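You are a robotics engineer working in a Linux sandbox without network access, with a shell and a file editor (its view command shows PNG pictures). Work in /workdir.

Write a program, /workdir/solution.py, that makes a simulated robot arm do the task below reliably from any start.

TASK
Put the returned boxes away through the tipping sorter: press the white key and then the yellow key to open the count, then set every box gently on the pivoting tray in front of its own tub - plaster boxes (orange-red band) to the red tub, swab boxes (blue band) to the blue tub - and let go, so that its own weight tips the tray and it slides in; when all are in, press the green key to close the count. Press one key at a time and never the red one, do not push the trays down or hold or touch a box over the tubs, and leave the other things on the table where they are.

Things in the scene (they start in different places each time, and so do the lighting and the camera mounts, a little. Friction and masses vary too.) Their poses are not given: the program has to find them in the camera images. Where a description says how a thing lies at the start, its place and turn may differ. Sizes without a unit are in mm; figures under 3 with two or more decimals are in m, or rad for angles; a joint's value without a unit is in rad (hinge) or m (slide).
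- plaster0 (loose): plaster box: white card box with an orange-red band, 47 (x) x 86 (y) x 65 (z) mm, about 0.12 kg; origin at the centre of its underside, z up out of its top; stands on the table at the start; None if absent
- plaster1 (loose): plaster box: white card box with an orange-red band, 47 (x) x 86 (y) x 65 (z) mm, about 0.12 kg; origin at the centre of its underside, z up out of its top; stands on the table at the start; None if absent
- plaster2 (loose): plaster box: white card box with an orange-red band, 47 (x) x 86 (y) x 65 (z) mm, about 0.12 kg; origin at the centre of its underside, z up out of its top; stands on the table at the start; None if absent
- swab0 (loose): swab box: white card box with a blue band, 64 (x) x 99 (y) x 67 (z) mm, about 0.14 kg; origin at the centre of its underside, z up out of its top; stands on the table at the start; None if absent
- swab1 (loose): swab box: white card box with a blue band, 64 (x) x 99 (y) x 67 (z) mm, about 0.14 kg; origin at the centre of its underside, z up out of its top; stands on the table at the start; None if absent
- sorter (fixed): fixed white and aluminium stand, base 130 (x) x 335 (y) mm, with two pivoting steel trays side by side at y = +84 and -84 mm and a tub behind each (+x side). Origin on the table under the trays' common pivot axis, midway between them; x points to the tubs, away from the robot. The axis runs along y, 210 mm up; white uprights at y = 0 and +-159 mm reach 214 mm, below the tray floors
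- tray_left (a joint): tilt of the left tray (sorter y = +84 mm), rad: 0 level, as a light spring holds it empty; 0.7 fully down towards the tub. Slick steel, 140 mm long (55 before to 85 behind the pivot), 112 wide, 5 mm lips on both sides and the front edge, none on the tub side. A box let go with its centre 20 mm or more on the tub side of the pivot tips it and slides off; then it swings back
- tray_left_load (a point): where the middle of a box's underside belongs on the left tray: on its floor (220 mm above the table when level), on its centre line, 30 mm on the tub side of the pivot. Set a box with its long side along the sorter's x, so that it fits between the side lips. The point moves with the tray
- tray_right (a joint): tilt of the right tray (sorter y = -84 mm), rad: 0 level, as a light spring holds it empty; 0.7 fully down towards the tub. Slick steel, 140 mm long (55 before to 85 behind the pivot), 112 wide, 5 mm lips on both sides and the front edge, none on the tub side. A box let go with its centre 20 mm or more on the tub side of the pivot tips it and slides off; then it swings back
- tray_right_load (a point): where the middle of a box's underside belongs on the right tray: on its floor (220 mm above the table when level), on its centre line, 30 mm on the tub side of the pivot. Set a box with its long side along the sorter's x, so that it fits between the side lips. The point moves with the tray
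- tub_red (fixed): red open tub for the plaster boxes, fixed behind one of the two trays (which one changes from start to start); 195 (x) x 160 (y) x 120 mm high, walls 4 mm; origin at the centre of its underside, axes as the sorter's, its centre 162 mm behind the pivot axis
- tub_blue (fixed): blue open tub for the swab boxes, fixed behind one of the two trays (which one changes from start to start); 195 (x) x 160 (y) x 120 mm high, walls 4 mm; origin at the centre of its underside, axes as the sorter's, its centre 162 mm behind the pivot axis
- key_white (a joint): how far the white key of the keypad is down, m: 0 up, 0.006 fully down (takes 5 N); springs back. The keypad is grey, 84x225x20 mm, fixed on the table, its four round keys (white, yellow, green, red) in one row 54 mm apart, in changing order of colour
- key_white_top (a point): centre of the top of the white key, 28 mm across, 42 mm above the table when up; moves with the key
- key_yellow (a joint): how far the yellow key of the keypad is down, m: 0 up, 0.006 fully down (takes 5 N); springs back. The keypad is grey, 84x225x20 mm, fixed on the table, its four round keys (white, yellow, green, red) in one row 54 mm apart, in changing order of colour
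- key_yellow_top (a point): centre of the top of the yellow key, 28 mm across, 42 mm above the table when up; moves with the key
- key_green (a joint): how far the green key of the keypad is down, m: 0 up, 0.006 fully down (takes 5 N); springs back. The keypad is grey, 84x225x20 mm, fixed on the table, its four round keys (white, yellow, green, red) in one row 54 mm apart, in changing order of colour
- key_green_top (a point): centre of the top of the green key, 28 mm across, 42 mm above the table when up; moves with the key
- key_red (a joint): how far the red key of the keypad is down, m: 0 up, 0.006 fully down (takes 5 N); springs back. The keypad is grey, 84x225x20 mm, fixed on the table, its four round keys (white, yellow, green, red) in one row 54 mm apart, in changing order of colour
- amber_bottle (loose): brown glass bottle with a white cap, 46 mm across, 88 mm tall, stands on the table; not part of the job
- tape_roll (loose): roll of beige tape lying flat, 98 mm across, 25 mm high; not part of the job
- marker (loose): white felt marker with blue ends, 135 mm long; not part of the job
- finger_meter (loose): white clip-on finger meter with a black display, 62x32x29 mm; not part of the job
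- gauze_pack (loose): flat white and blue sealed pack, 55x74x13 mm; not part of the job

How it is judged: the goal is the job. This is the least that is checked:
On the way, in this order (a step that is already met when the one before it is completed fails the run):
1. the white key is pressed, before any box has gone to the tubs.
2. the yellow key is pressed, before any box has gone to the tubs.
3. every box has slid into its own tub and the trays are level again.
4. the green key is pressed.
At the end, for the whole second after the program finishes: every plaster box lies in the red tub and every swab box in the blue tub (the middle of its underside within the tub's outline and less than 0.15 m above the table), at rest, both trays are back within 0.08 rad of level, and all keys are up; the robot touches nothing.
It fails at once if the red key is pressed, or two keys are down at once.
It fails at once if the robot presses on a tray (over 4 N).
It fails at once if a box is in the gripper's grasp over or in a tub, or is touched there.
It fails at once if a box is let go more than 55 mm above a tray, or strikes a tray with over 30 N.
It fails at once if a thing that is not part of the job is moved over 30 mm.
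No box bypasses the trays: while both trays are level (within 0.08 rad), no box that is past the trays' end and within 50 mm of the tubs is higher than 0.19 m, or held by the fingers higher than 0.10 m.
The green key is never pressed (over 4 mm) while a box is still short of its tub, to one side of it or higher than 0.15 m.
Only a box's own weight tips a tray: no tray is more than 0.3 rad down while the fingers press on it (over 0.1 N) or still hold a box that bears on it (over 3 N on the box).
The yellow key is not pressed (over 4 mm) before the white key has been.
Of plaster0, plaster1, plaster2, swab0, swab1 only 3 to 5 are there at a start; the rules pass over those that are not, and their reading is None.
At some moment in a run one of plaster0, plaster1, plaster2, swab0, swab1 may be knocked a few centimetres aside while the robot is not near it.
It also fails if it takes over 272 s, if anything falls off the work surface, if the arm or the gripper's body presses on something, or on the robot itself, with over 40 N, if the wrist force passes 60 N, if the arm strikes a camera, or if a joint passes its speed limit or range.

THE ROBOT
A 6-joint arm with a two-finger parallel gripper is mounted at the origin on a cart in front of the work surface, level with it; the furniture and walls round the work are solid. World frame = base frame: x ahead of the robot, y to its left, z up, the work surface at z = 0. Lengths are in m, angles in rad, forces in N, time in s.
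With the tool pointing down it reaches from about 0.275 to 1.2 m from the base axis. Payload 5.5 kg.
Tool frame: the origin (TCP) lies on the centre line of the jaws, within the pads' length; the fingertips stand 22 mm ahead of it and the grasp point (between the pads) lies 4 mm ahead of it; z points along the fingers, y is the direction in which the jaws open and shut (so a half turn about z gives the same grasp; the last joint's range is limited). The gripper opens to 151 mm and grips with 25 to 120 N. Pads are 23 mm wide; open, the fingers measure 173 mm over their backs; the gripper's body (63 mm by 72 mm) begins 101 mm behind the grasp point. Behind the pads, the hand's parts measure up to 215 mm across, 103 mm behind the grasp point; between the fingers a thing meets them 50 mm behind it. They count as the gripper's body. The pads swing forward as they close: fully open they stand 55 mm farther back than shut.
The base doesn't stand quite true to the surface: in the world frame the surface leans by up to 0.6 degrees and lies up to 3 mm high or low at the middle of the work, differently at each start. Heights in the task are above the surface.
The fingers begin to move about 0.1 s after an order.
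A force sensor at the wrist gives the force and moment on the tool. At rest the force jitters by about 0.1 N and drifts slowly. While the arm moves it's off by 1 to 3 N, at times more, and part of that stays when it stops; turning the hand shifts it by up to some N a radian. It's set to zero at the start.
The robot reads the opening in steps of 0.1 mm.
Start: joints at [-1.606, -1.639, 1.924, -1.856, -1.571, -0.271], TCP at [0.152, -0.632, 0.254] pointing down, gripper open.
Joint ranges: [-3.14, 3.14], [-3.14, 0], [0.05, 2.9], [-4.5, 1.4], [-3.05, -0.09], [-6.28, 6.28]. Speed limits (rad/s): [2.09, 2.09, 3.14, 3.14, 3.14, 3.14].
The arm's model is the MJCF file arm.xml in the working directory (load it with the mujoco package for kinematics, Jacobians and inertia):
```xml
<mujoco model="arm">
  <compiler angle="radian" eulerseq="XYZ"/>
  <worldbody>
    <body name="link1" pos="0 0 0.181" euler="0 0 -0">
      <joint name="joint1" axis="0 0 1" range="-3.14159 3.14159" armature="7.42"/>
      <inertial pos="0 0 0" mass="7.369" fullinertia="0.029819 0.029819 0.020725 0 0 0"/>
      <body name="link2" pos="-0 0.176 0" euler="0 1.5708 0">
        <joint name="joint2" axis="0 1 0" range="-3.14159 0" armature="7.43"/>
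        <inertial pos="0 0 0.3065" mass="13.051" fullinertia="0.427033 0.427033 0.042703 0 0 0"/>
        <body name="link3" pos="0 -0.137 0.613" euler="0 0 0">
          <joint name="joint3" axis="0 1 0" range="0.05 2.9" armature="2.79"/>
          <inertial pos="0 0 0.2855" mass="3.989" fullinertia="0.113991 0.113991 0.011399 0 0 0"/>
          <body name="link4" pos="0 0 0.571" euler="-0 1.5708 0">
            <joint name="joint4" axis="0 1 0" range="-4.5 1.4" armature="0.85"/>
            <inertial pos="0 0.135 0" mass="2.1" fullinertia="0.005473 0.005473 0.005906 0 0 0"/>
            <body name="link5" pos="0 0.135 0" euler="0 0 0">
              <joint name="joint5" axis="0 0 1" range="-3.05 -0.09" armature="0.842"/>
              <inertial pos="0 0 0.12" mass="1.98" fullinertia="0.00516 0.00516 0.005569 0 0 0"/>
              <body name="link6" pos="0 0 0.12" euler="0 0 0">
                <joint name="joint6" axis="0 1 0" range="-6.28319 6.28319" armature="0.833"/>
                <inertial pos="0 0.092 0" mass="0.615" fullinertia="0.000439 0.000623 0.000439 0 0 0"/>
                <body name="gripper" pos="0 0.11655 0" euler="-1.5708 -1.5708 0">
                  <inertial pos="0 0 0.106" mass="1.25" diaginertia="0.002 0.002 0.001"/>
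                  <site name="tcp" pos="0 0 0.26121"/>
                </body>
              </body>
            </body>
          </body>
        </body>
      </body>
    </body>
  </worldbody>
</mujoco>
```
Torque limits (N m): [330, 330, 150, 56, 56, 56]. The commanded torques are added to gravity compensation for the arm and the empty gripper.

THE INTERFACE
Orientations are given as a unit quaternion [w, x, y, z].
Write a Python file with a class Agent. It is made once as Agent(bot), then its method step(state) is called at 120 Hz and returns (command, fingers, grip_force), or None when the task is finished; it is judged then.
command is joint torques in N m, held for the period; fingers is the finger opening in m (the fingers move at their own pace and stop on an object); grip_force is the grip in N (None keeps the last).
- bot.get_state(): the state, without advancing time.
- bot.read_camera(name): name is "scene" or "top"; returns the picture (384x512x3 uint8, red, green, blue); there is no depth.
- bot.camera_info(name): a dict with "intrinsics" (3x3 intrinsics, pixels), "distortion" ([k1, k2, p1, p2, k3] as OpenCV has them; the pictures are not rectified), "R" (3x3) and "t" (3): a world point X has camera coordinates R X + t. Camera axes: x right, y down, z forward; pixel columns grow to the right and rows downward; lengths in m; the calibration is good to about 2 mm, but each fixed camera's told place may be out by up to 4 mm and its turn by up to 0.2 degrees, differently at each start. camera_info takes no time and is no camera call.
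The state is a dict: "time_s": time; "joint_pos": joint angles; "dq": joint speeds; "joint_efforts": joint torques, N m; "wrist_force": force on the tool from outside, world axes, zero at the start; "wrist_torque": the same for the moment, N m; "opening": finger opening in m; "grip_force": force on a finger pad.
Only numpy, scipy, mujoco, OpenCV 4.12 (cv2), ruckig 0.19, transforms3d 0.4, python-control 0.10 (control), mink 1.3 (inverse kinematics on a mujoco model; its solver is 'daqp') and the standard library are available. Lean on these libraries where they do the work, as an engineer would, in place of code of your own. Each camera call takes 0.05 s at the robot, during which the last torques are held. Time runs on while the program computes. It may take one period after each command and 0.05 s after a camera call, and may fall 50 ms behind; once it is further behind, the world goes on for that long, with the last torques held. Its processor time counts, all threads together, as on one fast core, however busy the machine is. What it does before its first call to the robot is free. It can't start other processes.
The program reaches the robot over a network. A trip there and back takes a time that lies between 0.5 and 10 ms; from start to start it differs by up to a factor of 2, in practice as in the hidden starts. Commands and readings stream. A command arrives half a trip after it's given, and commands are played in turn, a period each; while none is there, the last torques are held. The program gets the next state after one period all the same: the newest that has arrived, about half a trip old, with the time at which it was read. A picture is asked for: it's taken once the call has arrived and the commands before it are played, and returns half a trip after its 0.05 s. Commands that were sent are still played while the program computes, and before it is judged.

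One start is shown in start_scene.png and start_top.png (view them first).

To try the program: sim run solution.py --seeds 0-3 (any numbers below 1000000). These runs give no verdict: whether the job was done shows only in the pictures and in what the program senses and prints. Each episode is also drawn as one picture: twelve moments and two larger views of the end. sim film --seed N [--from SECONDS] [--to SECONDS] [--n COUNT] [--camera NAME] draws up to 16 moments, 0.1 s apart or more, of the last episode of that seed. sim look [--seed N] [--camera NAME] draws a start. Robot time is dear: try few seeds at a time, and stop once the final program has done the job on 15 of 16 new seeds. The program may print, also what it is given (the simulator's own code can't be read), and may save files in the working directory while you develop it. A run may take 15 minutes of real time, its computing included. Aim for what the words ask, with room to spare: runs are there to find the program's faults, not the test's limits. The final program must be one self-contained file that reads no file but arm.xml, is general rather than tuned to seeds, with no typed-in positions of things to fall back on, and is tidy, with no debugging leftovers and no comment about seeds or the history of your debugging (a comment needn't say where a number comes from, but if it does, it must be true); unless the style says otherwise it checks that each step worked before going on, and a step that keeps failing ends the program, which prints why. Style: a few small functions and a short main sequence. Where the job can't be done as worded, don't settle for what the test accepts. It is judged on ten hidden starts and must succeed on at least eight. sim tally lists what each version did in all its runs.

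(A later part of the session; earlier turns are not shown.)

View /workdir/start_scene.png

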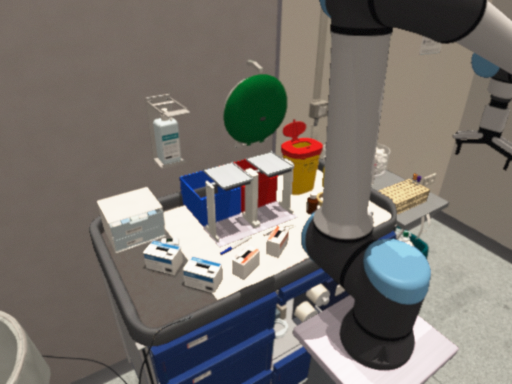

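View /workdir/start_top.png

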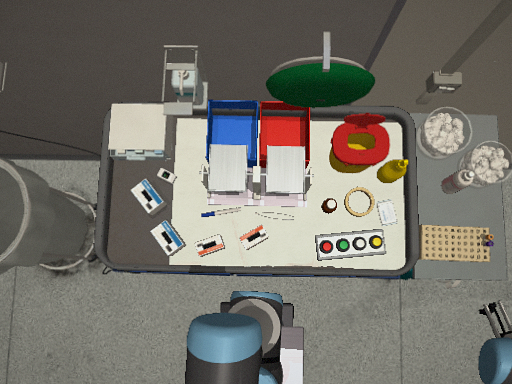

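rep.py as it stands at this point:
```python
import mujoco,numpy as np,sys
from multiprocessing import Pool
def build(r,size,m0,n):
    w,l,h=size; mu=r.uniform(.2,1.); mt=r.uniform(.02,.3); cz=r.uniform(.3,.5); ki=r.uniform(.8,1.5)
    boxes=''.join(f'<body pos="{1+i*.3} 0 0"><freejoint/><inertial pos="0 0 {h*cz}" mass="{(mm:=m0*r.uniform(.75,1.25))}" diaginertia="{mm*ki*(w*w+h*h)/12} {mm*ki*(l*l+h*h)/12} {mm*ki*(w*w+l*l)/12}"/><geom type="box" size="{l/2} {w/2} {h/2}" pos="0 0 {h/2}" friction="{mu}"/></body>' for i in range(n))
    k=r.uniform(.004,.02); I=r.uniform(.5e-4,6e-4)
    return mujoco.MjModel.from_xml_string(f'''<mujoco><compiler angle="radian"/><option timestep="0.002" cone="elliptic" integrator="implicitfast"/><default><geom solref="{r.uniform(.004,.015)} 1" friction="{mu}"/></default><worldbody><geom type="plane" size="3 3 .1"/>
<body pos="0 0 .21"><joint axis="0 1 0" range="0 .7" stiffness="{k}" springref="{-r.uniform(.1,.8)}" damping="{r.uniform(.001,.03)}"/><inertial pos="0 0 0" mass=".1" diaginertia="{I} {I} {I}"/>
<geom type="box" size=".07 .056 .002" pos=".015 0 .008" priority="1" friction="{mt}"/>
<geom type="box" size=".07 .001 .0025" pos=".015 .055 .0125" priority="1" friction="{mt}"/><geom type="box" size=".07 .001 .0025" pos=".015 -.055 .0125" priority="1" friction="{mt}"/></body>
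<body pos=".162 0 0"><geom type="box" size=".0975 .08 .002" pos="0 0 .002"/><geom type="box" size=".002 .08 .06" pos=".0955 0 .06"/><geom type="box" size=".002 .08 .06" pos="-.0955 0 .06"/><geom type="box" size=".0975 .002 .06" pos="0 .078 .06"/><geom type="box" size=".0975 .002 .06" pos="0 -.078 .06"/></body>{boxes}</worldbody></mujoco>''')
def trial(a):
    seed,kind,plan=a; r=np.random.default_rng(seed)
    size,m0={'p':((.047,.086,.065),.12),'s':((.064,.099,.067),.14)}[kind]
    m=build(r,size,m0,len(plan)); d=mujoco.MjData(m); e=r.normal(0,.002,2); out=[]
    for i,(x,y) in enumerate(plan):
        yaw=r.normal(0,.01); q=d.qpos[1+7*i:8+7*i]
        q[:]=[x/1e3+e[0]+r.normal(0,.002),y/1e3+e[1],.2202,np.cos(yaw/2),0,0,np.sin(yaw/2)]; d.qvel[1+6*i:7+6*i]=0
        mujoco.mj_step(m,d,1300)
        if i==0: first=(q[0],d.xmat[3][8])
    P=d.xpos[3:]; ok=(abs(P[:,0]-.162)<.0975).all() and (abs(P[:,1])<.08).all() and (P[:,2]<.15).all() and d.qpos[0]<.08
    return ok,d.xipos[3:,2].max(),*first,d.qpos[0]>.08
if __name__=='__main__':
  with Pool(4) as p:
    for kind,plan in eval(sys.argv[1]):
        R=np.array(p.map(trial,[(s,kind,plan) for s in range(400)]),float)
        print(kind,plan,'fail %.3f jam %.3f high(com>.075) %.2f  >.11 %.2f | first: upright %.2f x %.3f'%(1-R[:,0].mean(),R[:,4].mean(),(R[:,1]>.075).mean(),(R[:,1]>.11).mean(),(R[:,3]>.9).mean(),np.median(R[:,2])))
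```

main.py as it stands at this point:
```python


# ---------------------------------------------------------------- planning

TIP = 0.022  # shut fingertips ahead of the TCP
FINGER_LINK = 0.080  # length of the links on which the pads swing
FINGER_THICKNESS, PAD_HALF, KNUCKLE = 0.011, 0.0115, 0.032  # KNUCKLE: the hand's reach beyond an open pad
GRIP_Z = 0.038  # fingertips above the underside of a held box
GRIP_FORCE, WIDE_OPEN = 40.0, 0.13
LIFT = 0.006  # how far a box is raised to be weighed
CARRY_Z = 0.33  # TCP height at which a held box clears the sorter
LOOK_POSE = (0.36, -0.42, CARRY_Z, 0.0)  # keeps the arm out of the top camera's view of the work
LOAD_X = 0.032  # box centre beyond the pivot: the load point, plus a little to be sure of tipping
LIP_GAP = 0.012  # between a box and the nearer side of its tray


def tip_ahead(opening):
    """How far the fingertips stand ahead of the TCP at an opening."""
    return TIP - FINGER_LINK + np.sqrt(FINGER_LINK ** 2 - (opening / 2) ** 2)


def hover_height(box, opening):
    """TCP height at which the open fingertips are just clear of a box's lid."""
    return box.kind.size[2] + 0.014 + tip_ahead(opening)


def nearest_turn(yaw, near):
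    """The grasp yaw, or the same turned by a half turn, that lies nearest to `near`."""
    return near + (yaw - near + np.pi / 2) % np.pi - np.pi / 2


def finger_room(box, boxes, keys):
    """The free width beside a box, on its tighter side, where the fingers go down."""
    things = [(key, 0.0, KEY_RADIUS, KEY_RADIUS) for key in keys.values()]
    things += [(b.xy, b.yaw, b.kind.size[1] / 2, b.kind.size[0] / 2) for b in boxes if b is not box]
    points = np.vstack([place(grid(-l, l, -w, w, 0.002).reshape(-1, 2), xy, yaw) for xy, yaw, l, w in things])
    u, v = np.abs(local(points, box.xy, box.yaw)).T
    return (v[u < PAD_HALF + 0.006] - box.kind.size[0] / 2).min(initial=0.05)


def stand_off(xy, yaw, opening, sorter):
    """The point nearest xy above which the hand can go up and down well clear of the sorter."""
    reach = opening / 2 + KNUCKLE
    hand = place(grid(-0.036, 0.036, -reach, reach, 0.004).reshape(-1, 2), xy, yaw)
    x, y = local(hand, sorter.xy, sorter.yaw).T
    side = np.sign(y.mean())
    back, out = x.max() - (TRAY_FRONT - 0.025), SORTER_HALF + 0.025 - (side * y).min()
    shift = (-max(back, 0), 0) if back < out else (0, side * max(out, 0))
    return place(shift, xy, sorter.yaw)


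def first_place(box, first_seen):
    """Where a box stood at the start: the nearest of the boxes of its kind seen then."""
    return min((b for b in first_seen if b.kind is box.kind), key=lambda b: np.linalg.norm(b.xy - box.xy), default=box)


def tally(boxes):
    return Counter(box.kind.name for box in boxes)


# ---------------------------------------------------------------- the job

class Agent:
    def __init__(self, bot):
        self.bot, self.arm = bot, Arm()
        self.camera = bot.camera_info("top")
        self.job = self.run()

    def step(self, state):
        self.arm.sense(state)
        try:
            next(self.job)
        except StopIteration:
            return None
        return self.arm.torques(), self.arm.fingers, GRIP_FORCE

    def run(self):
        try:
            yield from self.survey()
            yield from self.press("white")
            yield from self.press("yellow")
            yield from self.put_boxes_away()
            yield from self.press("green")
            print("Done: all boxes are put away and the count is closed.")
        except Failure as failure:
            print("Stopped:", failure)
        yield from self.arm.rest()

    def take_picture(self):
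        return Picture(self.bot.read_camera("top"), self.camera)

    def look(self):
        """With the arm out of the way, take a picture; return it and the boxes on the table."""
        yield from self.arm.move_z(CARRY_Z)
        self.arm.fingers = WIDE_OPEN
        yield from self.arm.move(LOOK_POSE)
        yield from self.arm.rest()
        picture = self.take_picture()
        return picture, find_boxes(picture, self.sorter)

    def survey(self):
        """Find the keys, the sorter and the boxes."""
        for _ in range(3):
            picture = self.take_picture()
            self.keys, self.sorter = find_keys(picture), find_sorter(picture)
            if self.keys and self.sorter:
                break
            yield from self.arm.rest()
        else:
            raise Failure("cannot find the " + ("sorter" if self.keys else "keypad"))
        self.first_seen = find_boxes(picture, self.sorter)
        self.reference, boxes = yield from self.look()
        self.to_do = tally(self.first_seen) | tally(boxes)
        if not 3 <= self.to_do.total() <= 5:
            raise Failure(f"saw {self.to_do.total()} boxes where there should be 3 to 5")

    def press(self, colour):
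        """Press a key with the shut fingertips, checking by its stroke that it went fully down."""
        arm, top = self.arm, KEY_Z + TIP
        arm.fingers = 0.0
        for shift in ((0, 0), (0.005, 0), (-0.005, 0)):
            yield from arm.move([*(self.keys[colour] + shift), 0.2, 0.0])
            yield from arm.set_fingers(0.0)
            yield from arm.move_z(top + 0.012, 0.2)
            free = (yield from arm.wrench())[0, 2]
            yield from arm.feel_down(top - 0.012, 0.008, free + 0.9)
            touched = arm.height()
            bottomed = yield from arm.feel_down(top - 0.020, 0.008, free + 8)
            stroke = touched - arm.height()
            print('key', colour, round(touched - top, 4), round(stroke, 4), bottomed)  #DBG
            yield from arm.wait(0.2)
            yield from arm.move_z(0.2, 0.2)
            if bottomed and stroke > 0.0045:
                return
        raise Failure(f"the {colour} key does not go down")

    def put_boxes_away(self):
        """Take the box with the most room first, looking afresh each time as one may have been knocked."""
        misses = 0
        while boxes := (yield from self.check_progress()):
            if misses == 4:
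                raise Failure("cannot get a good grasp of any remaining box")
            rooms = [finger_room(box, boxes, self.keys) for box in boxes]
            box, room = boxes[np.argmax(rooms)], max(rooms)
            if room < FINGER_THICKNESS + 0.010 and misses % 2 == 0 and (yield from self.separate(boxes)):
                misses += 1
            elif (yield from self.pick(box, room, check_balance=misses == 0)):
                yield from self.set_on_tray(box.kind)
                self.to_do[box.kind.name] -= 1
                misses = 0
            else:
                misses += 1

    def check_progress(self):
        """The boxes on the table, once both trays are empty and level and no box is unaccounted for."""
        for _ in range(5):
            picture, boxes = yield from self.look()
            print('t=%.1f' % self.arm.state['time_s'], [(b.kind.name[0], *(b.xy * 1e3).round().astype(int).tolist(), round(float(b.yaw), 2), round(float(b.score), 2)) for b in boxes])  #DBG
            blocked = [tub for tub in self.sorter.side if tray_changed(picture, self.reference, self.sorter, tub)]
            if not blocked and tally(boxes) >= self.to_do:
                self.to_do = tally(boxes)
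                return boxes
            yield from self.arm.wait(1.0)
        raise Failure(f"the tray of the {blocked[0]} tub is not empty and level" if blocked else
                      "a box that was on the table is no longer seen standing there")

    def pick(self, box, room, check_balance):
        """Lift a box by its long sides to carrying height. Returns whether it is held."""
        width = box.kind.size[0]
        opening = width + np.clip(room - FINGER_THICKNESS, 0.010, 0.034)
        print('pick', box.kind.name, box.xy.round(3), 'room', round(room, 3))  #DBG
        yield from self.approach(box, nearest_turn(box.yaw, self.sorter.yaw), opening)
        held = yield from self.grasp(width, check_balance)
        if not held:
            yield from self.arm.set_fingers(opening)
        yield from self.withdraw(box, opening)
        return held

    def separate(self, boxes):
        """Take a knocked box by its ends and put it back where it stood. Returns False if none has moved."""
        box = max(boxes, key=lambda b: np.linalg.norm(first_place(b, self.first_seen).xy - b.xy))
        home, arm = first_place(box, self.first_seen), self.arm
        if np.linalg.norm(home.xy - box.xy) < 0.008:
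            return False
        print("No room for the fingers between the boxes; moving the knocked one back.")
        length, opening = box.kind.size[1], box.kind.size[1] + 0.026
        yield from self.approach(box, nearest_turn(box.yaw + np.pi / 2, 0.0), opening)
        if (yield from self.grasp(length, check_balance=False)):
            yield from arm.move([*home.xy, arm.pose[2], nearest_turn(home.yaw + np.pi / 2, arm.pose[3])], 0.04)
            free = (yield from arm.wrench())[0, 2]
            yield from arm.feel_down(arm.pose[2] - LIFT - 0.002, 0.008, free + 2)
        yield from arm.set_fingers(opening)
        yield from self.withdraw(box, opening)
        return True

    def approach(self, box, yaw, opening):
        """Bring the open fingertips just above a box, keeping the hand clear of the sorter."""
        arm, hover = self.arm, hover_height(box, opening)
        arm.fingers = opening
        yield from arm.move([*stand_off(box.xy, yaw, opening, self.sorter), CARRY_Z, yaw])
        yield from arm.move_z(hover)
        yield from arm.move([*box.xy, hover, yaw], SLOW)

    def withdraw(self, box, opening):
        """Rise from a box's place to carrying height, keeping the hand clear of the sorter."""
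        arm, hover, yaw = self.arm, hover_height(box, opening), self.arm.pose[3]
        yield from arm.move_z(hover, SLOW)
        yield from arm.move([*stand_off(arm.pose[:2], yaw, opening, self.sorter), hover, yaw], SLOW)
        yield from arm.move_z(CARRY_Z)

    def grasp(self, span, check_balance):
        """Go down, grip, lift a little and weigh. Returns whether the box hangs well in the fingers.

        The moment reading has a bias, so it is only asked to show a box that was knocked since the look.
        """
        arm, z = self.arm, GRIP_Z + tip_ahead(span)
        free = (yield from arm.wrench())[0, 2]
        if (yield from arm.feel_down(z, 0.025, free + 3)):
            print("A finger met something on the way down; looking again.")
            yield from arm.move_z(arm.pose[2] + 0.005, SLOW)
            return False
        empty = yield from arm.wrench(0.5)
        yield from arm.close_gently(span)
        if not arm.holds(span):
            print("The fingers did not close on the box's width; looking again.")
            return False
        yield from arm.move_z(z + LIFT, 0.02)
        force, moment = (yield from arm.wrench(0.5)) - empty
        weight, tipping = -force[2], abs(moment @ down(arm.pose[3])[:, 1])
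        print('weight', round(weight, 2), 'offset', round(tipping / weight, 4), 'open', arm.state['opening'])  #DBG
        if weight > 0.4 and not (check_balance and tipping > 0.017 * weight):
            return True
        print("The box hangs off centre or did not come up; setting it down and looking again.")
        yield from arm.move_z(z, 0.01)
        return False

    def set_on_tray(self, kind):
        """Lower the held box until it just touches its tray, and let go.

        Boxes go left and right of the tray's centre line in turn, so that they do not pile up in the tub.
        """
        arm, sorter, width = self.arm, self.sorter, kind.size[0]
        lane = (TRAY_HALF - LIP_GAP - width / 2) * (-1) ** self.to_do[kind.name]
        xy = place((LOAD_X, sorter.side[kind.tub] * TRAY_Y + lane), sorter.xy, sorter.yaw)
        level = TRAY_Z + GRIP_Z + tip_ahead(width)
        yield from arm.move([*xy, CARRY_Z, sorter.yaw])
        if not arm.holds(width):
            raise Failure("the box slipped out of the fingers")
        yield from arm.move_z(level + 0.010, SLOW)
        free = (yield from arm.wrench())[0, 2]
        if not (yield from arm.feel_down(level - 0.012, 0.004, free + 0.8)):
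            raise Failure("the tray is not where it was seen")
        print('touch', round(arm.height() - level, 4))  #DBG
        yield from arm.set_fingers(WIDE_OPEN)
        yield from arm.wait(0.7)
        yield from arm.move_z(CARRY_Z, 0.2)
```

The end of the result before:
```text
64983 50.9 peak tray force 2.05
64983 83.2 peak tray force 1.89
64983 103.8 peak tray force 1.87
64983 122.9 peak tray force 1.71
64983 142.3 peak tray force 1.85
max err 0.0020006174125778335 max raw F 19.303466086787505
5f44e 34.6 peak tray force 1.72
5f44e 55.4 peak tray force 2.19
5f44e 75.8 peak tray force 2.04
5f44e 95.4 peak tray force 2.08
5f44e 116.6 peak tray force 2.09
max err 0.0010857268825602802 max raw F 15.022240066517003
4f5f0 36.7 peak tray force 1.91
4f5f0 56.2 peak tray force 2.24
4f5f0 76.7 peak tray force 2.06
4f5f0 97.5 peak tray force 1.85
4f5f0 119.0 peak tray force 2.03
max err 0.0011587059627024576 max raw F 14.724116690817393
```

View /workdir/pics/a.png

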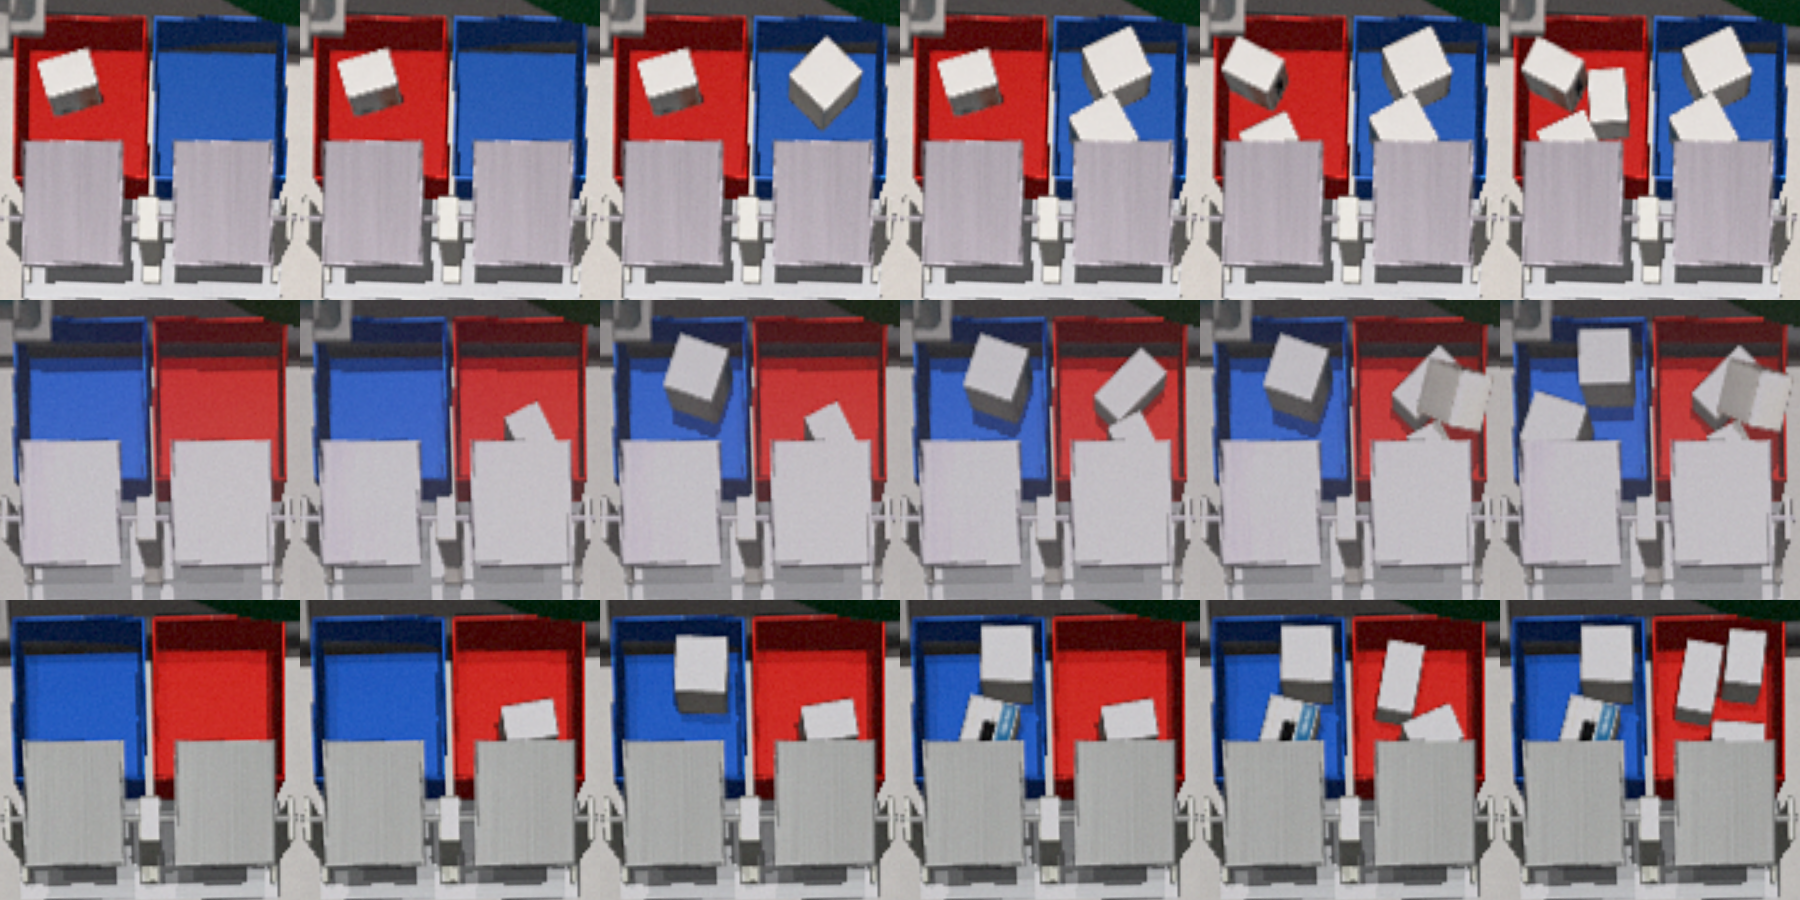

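```bash
cd /workdir; python - <<'E'
s=open('rep.py').read()
s=s.replace('solref="{r.uniform(.004,.015)} 1"','solref="{r.uniform(.004,.015)} {r.uniform(.15,.7)}"').replace("r.uniform(.001,.03)","r.uniform(.001,.006)").replace("cz=r.uniform(.3,.5); ki=r.uniform(.8,1.5)","cz=.5; ki=1").replace("mt=r.uniform(.02,.3)","mt=r.uniform(.08,.3)").replace("mu=r.uniform(.2,1.)","mu=r.uniform(.4,1.)").replace("k=r.uniform(.004,.02)","k=r.uniform(.006,.012)").replace("-r.uniform(.1,.8)","-r.uniform(.3,.8)").replace('timestep="0.002"','timestep="0.001"').replace("d,1300","d,2500")
s=s.replace('priority="1"','priority="1" solref=".008 1"').replace("range(400)","range(600)")
open('rep.py','w').write(s)
E
time python rep.py "[('p',[(32,0)]*3),('p',[(32,20),(32,-20),(32,20)]),('p',[(32,20),(32,-20),(32,0)]),('p',[(32,10),(32,-10),(32,10)]),('s',[(32,0)]*2),('s',[(32,12),(32,-12)])]"
```

```text
p [(32, 0), (32, 0), (32, 0)] fail 0.130 jam 0.003 high(com>.075) 0.79  >.11 0.29 | first: upright 0.03 x 0.184
p [(32, 20), (32, -20), (32, 20)] fail 0.093 jam 0.000 high(com>.075) 0.37  >.11 0.11 | first: upright 0.04 x 0.184
p [(32, 20), (32, -20), (32, 0)] fail 0.117 jam 0.000 high(com>.075) 0.49  >.11 0.24 | first: upright 0.04 x 0.184
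p [(32, 10), (32, -10), (32, 10)] fail 0.087 jam 0.000 high(com>.075) 0.56  >.11 0.19 | first: upright 0.04 x 0.184
s [(32, 0), (32, 0)] fail 0.127 jam 0.023 high(com>.075) 0.32  >.11 0.26 | first: upright 0.02 x 0.182
s [(32, 12), (32, -12)] fail 0.112 jam 0.015 high(com>.075) 0.31  >.11 0.25 | first: upright 0.02 x 0.182

real	1m42.960s
user	6m42.008s
sys	0m0.395s
```

```bash
cd /workdir; python - <<'E'
s=open('main.py').read()
s=s.replace("LIP_GAP = 0.012  # between a box and the nearer side of its tray","LANE = 0.012  # box centre to one side of the tray's centre line")
s=s.replace("lane = (TRAY_HALF - LIP_GAP - width / 2) * (-1)","lane = LANE * (-1)").replace("level - 0.012, 0.004,","level - 0.012, 0.003,")
s=s.replace("so that they do not pile up in the tub","so that they pile up less in the tub")
s=s.replace("""            if bottomed and stroke > 0.0045:
""","""            if bottomed and stroke > 0.0045:
                print(f"Pressed the {colour} key ({1000 * stroke:.1f} mm).")
""")
s=s.replace("""        yield from arm.set_fingers(WIDE_OPEN)
        yield from arm.wait(0.7)
""","""        yield from arm.set_fingers(WIDE_OPEN)
        print(f"Set a {kind.name} box on the tray of the {kind.tub} tub.")
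        yield from arm.wait(0.7)
""")
s=s.replace("""where there should be 3 to 5")
""","""where there should be 3 to 5")
        print("Boxes on the table:", dict(self.to_do))
""")
s=s.replace("FINGER_THICKNESS, PAD_HALF, KNUCKLE = 0.011, 0.0115, 0.032  # KNUCKLE: the hand's reach beyond an open pad","FINGER_THICKNESS, PAD_HALF = 0.011, 0.0115\nKNUCKLE = 0.032  # how far the hand reaches sideways beyond a pad's face")
s=s.replace("# length of the links on which the pads swing","# radius of the pads' swing, which sets them 55 mm back at full opening")
open('main.py','w').write(s)
head='''"""Puts the returned boxes away through the tipping sorter.

The top camera finds the keys, the sorter and the boxes. The wrist force tells when a key is
down, when a box hangs in the fingers and when it touches its tray.
"""
'''
body=head+open('vision.py').read()+open('motion.py').read()+s
open('solution.py','w').write(''.join(l for l in body.splitlines(True) if '#DBG' not in l))
E
cat solution.py; awk 'length>115' solution.py
```

```text
"""Puts the returned boxes away through the tipping sorter.

The top camera finds the keys, the sorter and the boxes. The wrist force tells when a key is
down, when a box hangs in the fingers and when it touches its tray.
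"""
import copy
import itertools
from collections import Counter, namedtuple

import cv2
import mujoco
import numpy as np
import ruckig
from scipy.ndimage import maximum_filter
from scipy.optimize import minimize
from scipy.spatial.transform import Rotation

cv2.setNumThreads(1)

# ---------------------------------------------------------------- task data (m, rad, N, s)

# size: width, length, height.  band, slot, code: print on the lid as (u0, u1, v0, v1), with u
# along the lid and v across it.
Kind = namedtuple("Kind", "name tub size colour band slot code")
KINDS = (
    Kind("plaster", "red", (0.047, 0.086, 0.065), (0.95, 0.45, 0.28),
         (-0.040, 0.040, 0.0085, 0.0195), (-0.021, 0.021, -0.007, 0.007), (0.023, 0.037, -0.014, -0.007)),
    Kind("swab", "blue", (0.064, 0.099, 0.067), (0.20, 0.52, 0.75),
         (-0.0465, 0.0465, 0.012, 0.0275), (-0.021, 0.021, -0.007, 0.007), (0.024, 0.042, -0.021, -0.009)),
)
Box = namedtuple("Box", "kind xy yaw score")
Sorter = namedtuple("Sorter", "xy yaw side")  # side: tub colour -> +1 (left) or -1 (right)

LID_Z = 0.066
KEY_Z, KEY_PITCH, KEY_RADIUS = 0.042, 0.054, 0.014
KEY_COLOURS = {"white": (1, 1, 1), "yellow": (1, 0.85, 0.1), "green": (0.2, 1, 0.4), "red": (1, 0.15, 0.15)}
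TRAY_Z, TRAY_Y, TRAY_END, TRAY_FRONT, TRAY_HALF = 0.220, 0.084, 0.085, -0.055, 0.056
SORTER_HALF = 0.170
TUB_Z, TUB_X, TUB_HALF = 0.120, 0.162, (0.0975, 0.080)
SEARCH_AREA = (0.25, 1.00, -0.60, 0.60)  # x0, x1, y0, y1: the work surface with a margin


class Failure(Exception):
    """A step did not work and the job cannot go on."""


def place(points, xy, yaw):
    """Points (..., 2) of a frame at (xy, yaw), in the parent frame."""
    c, s = np.cos(yaw), np.sin(yaw)
    return np.asarray(points) @ np.array([[c, s], [-s, c]]) + xy


def local(points, xy, yaw):
    """Inverse of place."""
    return place(np.subtract(points, xy), 0, -yaw)


def grid(u0, u1, v0, v1, step):
    """Cell centres (rows, columns, 2) of a rectangle."""
    u, v = (np.linspace(a, b, 2 * round((b - a) / step) + 1)[1::2] for a, b in ((u0, u1), (v0, v1)))
    return np.stack(np.meshgrid(u, v, indexing="ij"), -1)


# ---------------------------------------------------------------- vision

class Picture:
    """A camera picture that is read by world position."""

    def __init__(self, image, info):
        self.image = image.astype(np.float32)
        self.K, self.R, self.t = (np.asarray(info[k], float) for k in ("intrinsics", "R", "t"))
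        self.distortion = info["distortion"]

    def without_shadows(self):
        """A copy divided by the local white level, so that only small dark marks stay dark."""
        white = cv2.morphologyEx(brightness(self.image), cv2.MORPH_CLOSE, np.ones((7, 7)))
        even = copy.copy(self)
        even.image = 255 * self.image / (white[..., None] + 1)
        return even

    def colours(self, xy, z):
        """RGB seen at the world points xy (rows, columns, 2) at height z."""
        p = xy @ self.R[:, :2].T + (z * self.R[:, 2] + self.t)
        x, y = p[..., 0] / p[..., 2], p[..., 1] / p[..., 2]
        k1, k2, p1, p2, k3 = self.distortion
        r2 = x * x + y * y
        radial = 1 + r2 * (k1 + r2 * (k2 + r2 * k3))
        u = self.K[0, 0] * (x * radial + 2 * p1 * x * y + p2 * (r2 + 2 * x * x)) + self.K[0, 2]
        v = self.K[1, 1] * (y * radial + 2 * p2 * x * y + p1 * (r2 + 2 * y * y)) + self.K[1, 2]
        return cv2.remap(self.image, u.astype(np.float32), v.astype(np.float32), cv2.INTER_LINEAR)


def brightness(rgb):
    return np.maximum(np.maximum(rgb[..., 0], rgb[..., 1]), rgb[..., 2])


def tint(rgb, colour):
    """How strongly red or blue a colour is, from 0 to 1, whatever its brightness."""
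    own, other = (0, 2) if colour == "red" else (2, 0)
    lead = rgb[..., own] - np.maximum(rgb[..., 1], rgb[..., other])
    return np.clip(2.5 * lead / (rgb[..., own] + 20), 0, 1)


def peaks(response, threshold, spacing):
    """Mask of the local maxima above a threshold."""
    return (response == maximum_filter(response, spacing)) & (response > threshold)


def refine(score, pose, steps):
    """The pose (x, y, yaw) near the given one that maximises score, and that score."""
    simplex = np.vstack([np.zeros(3), np.eye(3)]) - 0.25
    fit = minimize(lambda d: -score(pose + d * steps), np.zeros(3), method="Nelder-Mead",
                   options=dict(initial_simplex=simplex, xatol=0.03, fatol=1e-3, maxfev=150))
    return pose + fit.x * steps, -fit.fun


def lid_template(kind):
    """Points on a lid and the normalised colours expected there."""
    w, l = kind.size[0] / 2 - 0.001, kind.size[1] / 2 - 0.001
    points = grid(-l, l, -w, w, 0.0005)
    image = np.ones(points.shape[:2] + (3,), np.float32)
    for (u0, u1, v0, v1), colour in ((kind.band, kind.colour), (kind.slot, 0.13), (kind.code, 0.4)):
        image[np.all((points > (u0, v0)) & (points < (u1, v1)), -1)] = colour
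    image = cv2.GaussianBlur(image, (0, 0), 3)[2::5, 2::5].ravel()
    image -= image.mean()
    return points[2::5, 2::5].reshape(-1, 2), image / np.linalg.norm(image)


LIDS = {kind.name: lid_template(kind) for kind in KINDS}


def lid_scores(picture, kind, poses):
    """Correlation of the picture with the lid of a standing box, for each pose."""
    points, template = LIDS[kind.name]
    seen = picture.colours(np.array([place(points, p[:2], p[2]) for p in poses]), kind.size[2])
    seen = seen.reshape(len(poses), -1)
    seen = seen - seen.mean(1, keepdims=True)
    return seen @ template / (np.linalg.norm(seen, axis=1) + 1e-6)


def lid_colours_agree(picture, box):
    """Whether the card is white, the slot dark and the band of its kind's colour."""
    kind = box.kind
    plain = (-0.035, 0.015, 0.004 - kind.size[0] / 2, -0.010)
    card, slot, band = (
        np.median(picture.colours(place(grid(*part, 0.002), box.xy, box.yaw), kind.size[2]), (0, 1))
        for part in (plain, kind.slot, kind.band))
    hue = band / (card + 1) - np.mean(band / (card + 1))
    expected = np.array(kind.colour) - np.mean(kind.colour)
    return (card.min() > 0.7 * card.max() and slot.max() < 0.5 * card.max()
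            and hue @ expected > max(0.35 * expected @ expected, 0.9 * np.linalg.norm(hue) * np.linalg.norm(expected))
            and band.max() > 0.5 * card.max())


def fit_box(picture, xy):
    """The box whose lid's dark slot is near xy, or None."""
    poses = [np.array([*xy, yaw]) for yaw in np.arange(0, 2 * np.pi, np.pi / 12)]
    scores = np.array([lid_scores(picture, kind, poses) for kind in KINDS])
    k, i = np.unravel_index(scores.argmax(), scores.shape)
    if scores[k, i] < 0.45:
        return None
    pose, score = refine(lambda p: lid_scores(picture, KINDS[k], [p])[0], poses[i], (0.004, 0.004, 0.12))
    box = Box(KINDS[k], pose[:2], pose[2], score)
    return box if score > 0.78 and lid_colours_agree(picture, box) else None


def find_boxes(picture, sorter):
    """The boxes standing on the table, outside the sorter and its tubs."""
    points = grid(*SEARCH_AREA, 0.003)
    x, y = np.moveaxis(local(points, sorter.xy, sorter.yaw), -1, 0)
    outside = (x < TRAY_FRONT) | (np.abs(y) > SORTER_HALF)
    picture = picture.without_shadows()
    rgb = picture.colours(points, LID_Z)
    dark = cv2.GaussianBlur(1 - brightness(rgb) / 255, (0, 0), 3)
    banded = cv2.blur(np.abs(rgb[..., 0] - rgb[..., 2]) / 255, (17, 17)) > 0.05
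    fits = filter(None, (fit_box(picture, xy) for xy in points[peaks(dark, 0.2, 9) & banded & outside]))
    boxes = []
    for box in sorted(fits, key=lambda b: -b.score):
        if all(np.linalg.norm(box.xy - other.xy) > 0.04 for other in boxes):
            boxes.append(box)
    return boxes


def find_keys(picture):
    """Key centres by colour: a row of four discs in dark rings."""
    points = grid(*SEARCH_AREA, 0.002)
    level = np.log(brightness(picture.colours(points, KEY_Z)) + 20)
    radius = np.linalg.norm(grid(-0.021, 0.021, -0.021, 0.021, 0.002), axis=-1)
    disc, ring = radius < KEY_RADIUS - 0.001, (radius > KEY_RADIUS + 0.001) & (radius < 0.020)
    response = cv2.filter2D(level, -1, disc / disc.sum() - ring / ring.sum())
    found = points[peaks(response, 0.35, 15)]
    slots = np.arange(4) - 1.5
    for a, b in itertools.combinations(found, 2):
        if abs(np.linalg.norm(b - a) - 3 * KEY_PITCH) > 0.008:
            continue
        gaps = np.linalg.norm(np.linspace(a, b, 4)[:, None] - found, axis=-1)
        if gaps.min(1).max() > 0.006:
            continue
        pitch, middle = np.polyfit(slots, found[gaps.argmin(1)], 1)
        centres = middle + np.outer(slots, pitch)
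        patch = grid(-0.007, 0.007, -0.007, 0.007, 0.002)
        seen = np.array([picture.colours(c + patch, KEY_Z).mean((0, 1)) for c in centres])
        seen /= seen.max(1, keepdims=True)
        names = [min(KEY_COLOURS, key=lambda n: np.linalg.norm(rgb - KEY_COLOURS[n])) for rgb in seen]
        if len(set(names)) == 4:
            return dict(zip(names, centres))
    return None


def edge_contrast(picture, pose, colour, start, end, z, width):
    """How much more of a tub's colour lies left than right of a line given in the sorter's frame."""
    along = np.subtract(end, start)
    left = np.array([-along[1], along[0]]) / np.linalg.norm(along)
    offsets = np.array([1, 0.6, 0.2, -0.2, -0.6, -1]) * width
    points = np.linspace(start, end, 24) + offsets[:, None, None] * left
    rgb = picture.colours(place(points, pose[:2], pose[2]), z).mean(1)
    lead = rgb[:, 0] - rgb[:, 2] if colour == "red" else rgb[:, 2] - rgb[:, 0]
    return (lead[:3].mean() - lead[3:].mean()) / (np.abs(lead).max() + 20)


def sorter_score(picture, pose, side, width):
    """Mean contrast along the trays' tub-side outline and the tubs' rims."""
    contrast = []
    for colour, sign in side.items():
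        y, far = sign * TRAY_Y, TUB_X + TUB_HALF[0]
        lo, hi, tub_lo, tub_hi = y - TRAY_HALF, y + TRAY_HALF, y - TUB_HALF[1], y + TUB_HALF[1]
        for weight, start, end, z in (
                (3, (TRAY_END, hi - 0.005), (TRAY_END, lo + 0.005), TRAY_Z),
                (1, (0.045, hi), (TRAY_END - 0.005, hi), TRAY_Z + 0.003),
                (1, (TRAY_END - 0.005, lo), (0.045, lo), TRAY_Z + 0.003),
                (1, (far, tub_lo), (far, tub_hi), TUB_Z)):
            contrast += weight * [edge_contrast(picture, pose, colour, start, end, z, width)]
    return np.mean(contrast)


def find_sorter(picture):
    """Pose of the sorter, and which tub is on which side."""
    points = grid(*SEARCH_AREA, 0.004)
    rgb = picture.colours(points, TUB_Z)
    blobs = {}
    for colour in ("red", "blue"):
        mask = cv2.morphologyEx((tint(rgb, colour) > 0.6).astype(np.uint8), cv2.MORPH_CLOSE, np.ones((5, 5)))
        count, labels, stats, _ = cv2.connectedComponentsWithStats(mask)
        blobs[colour] = [points[labels == i].mean(0) for i in range(1, count) if stats[i, cv2.CC_STAT_AREA] > 700]
    for red, blue in itertools.product(blobs["red"], blobs["blue"]):
        if abs(np.linalg.norm(red - blue) - 2 * TRAY_Y) > 0.03:
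            continue
        sign = 1 if red[1] > blue[1] else -1
        side, across = {"red": sign, "blue": -sign}, sign * (red - blue)
        yaw = np.arctan2(-across[0], across[1])
        guesses = [np.array([*place((-TUB_X - shift, 0), (red + blue) / 2, yaw), yaw])
                   for shift in np.arange(-0.01, 0.05, 0.005)]
        pose = max(guesses, key=lambda p: sorter_score(picture, p, side, 0.012))
        for width in (0.010, 0.004):
            pose, score = refine(lambda p: sorter_score(picture, p, side, width), pose, (width, width, 5 * width))
        if score > 0.3:
            return Sorter(pose[:2], pose[2], side)
    return None


def tray_changed(picture, reference, sorter, tub):
    """Whether a tray looks different from when it was empty and level."""
    points = grid(TRAY_FRONT + 0.006, TRAY_END - 0.004, 0.008 - TRAY_HALF, TRAY_HALF - 0.008, 0.003)
    points = place(points + (0, sorter.side[tub] * TRAY_Y), sorter.xy, sorter.yaw)
    now, before = (p.colours(points, TRAY_Z) for p in (picture, reference))
    change = np.abs(now / np.median(now) - before / np.median(before)).max(-1)
    return np.mean(change > 0.25) > 0.03


# ---------------------------------------------------------------- arm

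DT = 1 / 120
TORQUE_LIMIT = np.array([330, 330, 150, 56, 56, 56])
KP, KD, KI = 330.0, 28.0, 1500.0  # per unit of inertia
FAST, SLOW = 0.40, 0.08  # tool speeds


def down(yaw):
    """Orientation of the tool pointing down, its x axis (across the jaws) at the given yaw."""
    c, s = np.cos(yaw), np.sin(yaw)
    return np.array([[c, s, 0], [s, -c, 0], [0, 0, -1]])


class Arm:
    """Moves the tool, pointing down, through poses (x, y, z, yaw).

    The moves are generators that yield once per control period.
    """

    def __init__(self):
        self.model = mujoco.MjModel.from_xml_path("arm.xml")
        self.model.opt.gravity[:] = 0
        self.data = mujoco.MjData(self.model)
        self.state = None
        self.fingers = 0.15
        self.integral = np.zeros(6)
        self.still = False

    def sense(self, state):
        if self.state is None:
            self.q = np.array(state["joint_pos"])
            self.dq, self.ddq = np.zeros(6), np.zeros(6)
            self.pose = self.tool_pose(self.q)
            self.lean = Rotation.from_matrix(self.data.site_xmat[0].reshape(3, 3) @ down(self.pose[3]).T).as_rotvec()
            self.force = np.array(state["wrist_force"])
        self.state = state
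        self.force = self.force + 0.4 * (state["wrist_force"] - self.force)

    def tool_pose(self, q):
        self.data.qpos[:] = q
        mujoco.mj_kinematics(self.model, self.data)
        tcp = self.data.site("tcp")
        return np.array([*tcp.xpos, np.arctan2(tcp.xmat[3], tcp.xmat[0])])

    def height(self):
        return self.tool_pose(self.state["joint_pos"])[2]

    def holds(self, span):
        return abs(self.state["opening"] - span) < 0.005 and self.state["grip_force"] > 10

    def aim(self, pose):
        """Advance the joint reference to a pose close to the last one."""
        self.lean *= 0.99  # the tool's lean at the start fades out
        turn = Rotation.from_rotvec(self.lean).as_matrix() @ down(pose[3])
        q, jacobian = self.q.copy(), np.zeros((6, 6))
        for _ in range(2):
            error = pose[:3] - self.tool_pose(q)[:3]
            mujoco.mj_comPos(self.model, self.data)
            mujoco.mj_jacSite(self.model, self.data, jacobian[:3], jacobian[3:], 0)
            twist = Rotation.from_matrix(turn @ self.data.site_xmat[0].reshape(3, 3).T).as_rotvec()
            q += np.linalg.solve(jacobian, np.concatenate([error, twist]))
        dq = (q - self.q) / DT
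        self.q, self.dq, self.ddq, self.pose = q, dq, np.clip((dq - self.dq) / DT, -10, 10), np.array(pose)
< truncated lines 334-350 >
... np.clip(torques, -TORQUE_LIMIT, TORQUE_LIMIT)

    def wait(self, seconds):
        for _ in range(round(seconds / DT)):
            yield

    def rest(self):
        """Settle, ending on torques that are safe to hold while the program is busy or over."""
        yield from self.wait(0.5)
        self.still = True
        yield
        self.still = False

    def move(self, goal, speed=FAST, until=None):
        """Move in a straight line. Returns True if `until` came true and stopped the move."""
        plan, line = ruckig.InputParameter(4), ruckig.Trajectory(4)
        plan.current_position, plan.target_position = list(self.pose), list(goal)
        plan.max_velocity = [speed] * 3 + [1.2]
        plan.max_acceleration = [0.9] * 3 + [3.0]
        plan.max_jerk = [5.0] * 3 + [15.0]
        plan.synchronization = ruckig.Synchronization.Phase
        ruckig.Ruckig(4).calculate(plan, line)
        for t in np.arange(DT, line.duration + DT, DT):
            self.aim(line.at_time(min(t, line.duration))[0])
            yield
            if until and until():
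                self.halt()
                return True
        self.halt()
        return False

    def move_z(self, z, speed=FAST, until=None):
        return (yield from self.move([*self.pose[:2], z, self.pose[3]], speed, until))

    def wrench(self, seconds=0.2):
        """Let the arm settle, then return the mean wrist force and moment."""
        yield from self.wait(0.3)
        readings = []
        for _ in self.wait(seconds):
            readings.append([self.state["wrist_force"], self.state["wrist_torque"]])
            yield
        return np.mean(readings, 0)

    def feel_down(self, z, speed, limit):
        """Go down to z, but stop and return True once the upward force exceeds the limit."""
        return (yield from self.move_z(z, speed, lambda: self.force[2] > limit))

    def set_fingers(self, opening):
        """Order an opening and wait until the fingers have stopped."""
        self.fingers = opening
        yield from self.wait(0.2)
        for _ in range(40):
            before = self.state["opening"]
            yield from self.wait(0.1)
            if abs(self.state["opening"] - before) < 0.0003:
                break

    def close_gently(self, width):
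        """Close slowly on something of the given width."""
        while self.fingers > width - 0.004:
            self.fingers -= 0.035 * DT
            yield
        yield from self.set_fingers(0.0)


# ---------------------------------------------------------------- planning

TIP = 0.022  # shut fingertips ahead of the TCP
FINGER_LINK = 0.080  # radius of the pads' swing, which sets them 55 mm back at full opening
FINGER_THICKNESS, PAD_HALF = 0.011, 0.0115
KNUCKLE = 0.032  # how far the hand reaches sideways beyond a pad's face
GRIP_Z = 0.038  # fingertips above the underside of a held box
GRIP_FORCE, WIDE_OPEN = 40.0, 0.13
LIFT = 0.006  # how far a box is raised to be weighed
CARRY_Z = 0.33  # TCP height at which a held box clears the sorter
LOOK_POSE = (0.36, -0.42, CARRY_Z, 0.0)  # keeps the arm out of the top camera's view of the work
LOAD_X = 0.032  # box centre beyond the pivot: the load point, plus a little to be sure of tipping
LANE = 0.012  # box centre to one side of the tray's centre line


def tip_ahead(opening):
    """How far the fingertips stand ahead of the TCP at an opening."""
    return TIP - FINGER_LINK + np.sqrt(FINGER_LINK ** 2 - (opening / 2) ** 2)


def hover_height(box, opening):
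    """TCP height at which the open fingertips are just clear of a box's lid."""
    return box.kind.size[2] + 0.014 + tip_ahead(opening)


def nearest_turn(yaw, near):
    """The grasp yaw, or the same turned by a half turn, that lies nearest to `near`."""
    return near + (yaw - near + np.pi / 2) % np.pi - np.pi / 2


def finger_room(box, boxes, keys):
    """The free width beside a box, on its tighter side, where the fingers go down."""
    things = [(key, 0.0, KEY_RADIUS, KEY_RADIUS) for key in keys.values()]
    things += [(b.xy, b.yaw, b.kind.size[1] / 2, b.kind.size[0] / 2) for b in boxes if b is not box]
    points = np.vstack([place(grid(-l, l, -w, w, 0.002).reshape(-1, 2), xy, yaw) for xy, yaw, l, w in things])
    u, v = np.abs(local(points, box.xy, box.yaw)).T
    return (v[u < PAD_HALF + 0.006] - box.kind.size[0] / 2).min(initial=0.05)


def stand_off(xy, yaw, opening, sorter):
    """The point nearest xy above which the hand can go up and down well clear of the sorter."""
    reach = opening / 2 + KNUCKLE
    hand = place(grid(-0.036, 0.036, -reach, reach, 0.004).reshape(-1, 2), xy, yaw)
    x, y = local(hand, sorter.xy, sorter.yaw).T
    side = np.sign(y.mean())
    back, out = x.max() - (TRAY_FRONT - 0.025), SORTER_HALF + 0.025 - (side * y).min()
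    shift = (-max(back, 0), 0) if back < out else (0, side * max(out, 0))
    return place(shift, xy, sorter.yaw)


def first_place(box, first_seen):
    """Where a box stood at the start: the nearest of the boxes of its kind seen then."""
    return min((b for b in first_seen if b.kind is box.kind), key=lambda b: np.linalg.norm(b.xy - box.xy), default=box)


def tally(boxes):
    return Counter(box.kind.name for box in boxes)


# ---------------------------------------------------------------- the job

class Agent:
    def __init__(self, bot):
        self.bot, self.arm = bot, Arm()
        self.camera = bot.camera_info("top")
        self.job = self.run()

    def step(self, state):
        self.arm.sense(state)
        try:
            next(self.job)
        except StopIteration:
            return None
        return self.arm.torques(), self.arm.fingers, GRIP_FORCE

    def run(self):
        try:
            yield from self.survey()
            yield from self.press("white")
            yield from self.press("yellow")
            yield from self.put_boxes_away()
            yield from self.press("green")
            print("Done: all boxes are put away and the count is closed.")
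        except Failure as failure:
            print("Stopped:", failure)
        yield from self.arm.rest()

    def take_picture(self):
        return Picture(self.bot.read_camera("top"), self.camera)

    def look(self):
        """With the arm out of the way, take a picture; return it and the boxes on the table."""
        yield from self.arm.move_z(CARRY_Z)
        self.arm.fingers = WIDE_OPEN
        yield from self.arm.move(LOOK_POSE)
        yield from self.arm.rest()
        picture = self.take_picture()
        return picture, find_boxes(picture, self.sorter)

    def survey(self):
        """Find the keys, the sorter and the boxes."""
        for _ in range(3):
            picture = self.take_picture()
            self.keys, self.sorter = find_keys(picture), find_sorter(picture)
            if self.keys and self.sorter:
                break
            yield from self.arm.rest()
        else:
            raise Failure("cannot find the " + ("sorter" if self.keys else "keypad"))
        self.first_seen = find_boxes(picture, self.sorter)
        self.reference, boxes = yield from self.look()
        self.to_do = tally(self.first_seen) | tally(boxes)
        if not 3 <= self.to_do.total() <= 5:
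            raise Failure(f"saw {self.to_do.total()} boxes where there should be 3 to 5")
        print("Boxes on the table:", dict(self.to_do))

    def press(self, colour):
        """Press a key with the shut fingertips, checking by its stroke that it went fully down."""
        arm, top = self.arm, KEY_Z + TIP
        arm.fingers = 0.0
        for shift in ((0, 0), (0.005, 0), (-0.005, 0)):
            yield from arm.move([*(self.keys[colour] + shift), 0.2, 0.0])
            yield from arm.set_fingers(0.0)
            yield from arm.move_z(top + 0.012, 0.2)
            free = (yield from arm.wrench())[0, 2]
            yield from arm.feel_down(top - 0.012, 0.008, free + 0.9)
            touched = arm.height()
            bottomed = yield from arm.feel_down(top - 0.020, 0.008, free + 8)
            stroke = touched - arm.height()
            yield from arm.wait(0.2)
            yield from arm.move_z(0.2, 0.2)
            if bottomed and stroke > 0.0045:
                print(f"Pressed the {colour} key ({1000 * stroke:.1f} mm).")
                return
        raise Failure(f"the {colour} key does not go down")

    def put_boxes_away(self):
        """Take the box with the most room first, looking afresh each time as one may have been knocked."""
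        misses = 0
        while boxes := (yield from self.check_progress()):
            if misses == 4:
                raise Failure("cannot get a good grasp of any remaining box")
            rooms = [finger_room(box, boxes, self.keys) for box in boxes]
            box, room = boxes[np.argmax(rooms)], max(rooms)
            if room < FINGER_THICKNESS + 0.010 and misses % 2 == 0 and (yield from self.separate(boxes)):
                misses += 1
            elif (yield from self.pick(box, room, check_balance=misses == 0)):
                yield from self.set_on_tray(box.kind)
                self.to_do[box.kind.name] -= 1
                misses = 0
            else:
                misses += 1

    def check_progress(self):
        """The boxes on the table, once both trays are empty and level and no box is unaccounted for."""
        for _ in range(5):
            picture, boxes = yield from self.look()
            blocked = [tub for tub in self.sorter.side if tray_changed(picture, self.reference, self.sorter, tub)]
            if not blocked and tally(boxes) >= self.to_do:
                self.to_do = tally(boxes)
                return boxes
            yield from self.arm.wait(1.0)
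        raise Failure(f"the tray of the {blocked[0]} tub is not empty and level" if blocked else
                      "a box that was on the table is no longer seen standing there")

    def pick(self, box, room, check_balance):
        """Lift a box by its long sides to carrying height. Returns whether it is held."""
        width = box.kind.size[0]
        opening = width + np.clip(room - FINGER_THICKNESS, 0.010, 0.034)
        yield from self.approach(box, nearest_turn(box.yaw, self.sorter.yaw), opening)
        held = yield from self.grasp(width, check_balance)
        if not held:
            yield from self.arm.set_fingers(opening)
        yield from self.withdraw(box, opening)
        return held

    def separate(self, boxes):
        """Take a knocked box by its ends and put it back where it stood. Returns False if none has moved."""
        box = max(boxes, key=lambda b: np.linalg.norm(first_place(b, self.first_seen).xy - b.xy))
        home, arm = first_place(box, self.first_seen), self.arm
        if np.linalg.norm(home.xy - box.xy) < 0.008:
            return False
        print("No room for the fingers between the boxes; moving the knocked one back.")
        length, opening = box.kind.size[1], box.kind.size[1] + 0.026
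        yield from self.approach(box, nearest_turn(box.yaw + np.pi / 2, 0.0), opening)
        if (yield from self.grasp(length, check_balance=False)):
            yield from arm.move([*home.xy, arm.pose[2], nearest_turn(home.yaw + np.pi / 2, arm.pose[3])], 0.04)
            free = (yield from arm.wrench())[0, 2]
            yield from arm.feel_down(arm.pose[2] - LIFT - 0.002, 0.008, free + 2)
        yield from arm.set_fingers(opening)
        yield from self.withdraw(box, opening)
        return True

    def approach(self, box, yaw, opening):
        """Bring the open fingertips just above a box, keeping the hand clear of the sorter."""
        arm, hover = self.arm, hover_height(box, opening)
        arm.fingers = opening
        yield from arm.move([*stand_off(box.xy, yaw, opening, self.sorter), CARRY_Z, yaw])
        yield from arm.move_z(hover)
        yield from arm.move([*box.xy, hover, yaw], SLOW)

    def withdraw(self, box, opening):
        """Rise from a box's place to carrying height, keeping the hand clear of the sorter."""
        arm, hover, yaw = self.arm, hover_height(box, opening), self.arm.pose[3]
        yield from arm.move_z(hover, SLOW)
        yield from arm.move([*stand_off(arm.pose[:2], yaw, opening, self.sorter), hover, yaw], SLOW)
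        yield from arm.move_z(CARRY_Z)

    def grasp(self, span, check_balance):
        """Go down, grip, lift a little and weigh. Returns whether the box hangs well in the fingers.

        The moment reading has a bias, so it is only asked to show a box that was knocked since the look.
        """
        arm, z = self.arm, GRIP_Z + tip_ahead(span)
        free = (yield from arm.wrench())[0, 2]
        if (yield from arm.feel_down(z, 0.025, free + 3)):
            print("A finger met something on the way down; looking again.")
            yield from arm.move_z(arm.pose[2] + 0.005, SLOW)
            return False
        empty = yield from arm.wrench(0.5)
        yield from arm.close_gently(span)
        if not arm.holds(span):
            print("The fingers did not close on the box's width; looking again.")
            return False
        yield from arm.move_z(z + LIFT, 0.02)
        force, moment = (yield from arm.wrench(0.5)) - empty
        weight, tipping = -force[2], abs(moment @ down(arm.pose[3])[:, 1])
        if weight > 0.4 and not (check_balance and tipping > 0.017 * weight):
            return True
        print("The box hangs off centre or did not come up; setting it down and looking again.")
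        yield from arm.move_z(z, 0.01)
        return False

    def set_on_tray(self, kind):
        """Lower the held box until it just touches its tray, and let go.

        Boxes go left and right of the tray's centre line in turn, so that they pile up less in the tub.
        """
        arm, sorter, width = self.arm, self.sorter, kind.size[0]
        lane = LANE * (-1) ** self.to_do[kind.name]
        xy = place((LOAD_X, sorter.side[kind.tub] * TRAY_Y + lane), sorter.xy, sorter.yaw)
        level = TRAY_Z + GRIP_Z + tip_ahead(width)
        yield from arm.move([*xy, CARRY_Z, sorter.yaw])
        if not arm.holds(width):
            raise Failure("the box slipped out of the fingers")
        yield from arm.move_z(level + 0.010, SLOW)
        free = (yield from arm.wrench())[0, 2]
        if not (yield from arm.feel_down(level - 0.012, 0.003, free + 0.8)):
            raise Failure("the tray is not where it was seen")
        yield from arm.set_fingers(WIDE_OPEN)
        print(f"Set a {kind.name} box on the tray of the {kind.tub} tub.")
        yield from arm.wait(0.7)
        yield from arm.move_z(CARRY_Z, 0.2)
            and hue @ expected > max(0.35 * expected @ expected, 0.9 * np.linalg.norm(hue) * np.linalg.norm(expected))
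            self.lean = Rotation.from_matrix(self.data.site_xmat[0].reshape(3, 3) @ down(self.pose[3]).T).as_rotvec()
    return min((b for b in first_seen if b.kind is box.kind), key=lambda b: np.linalg.norm(b.xy - box.xy), default=box)
```

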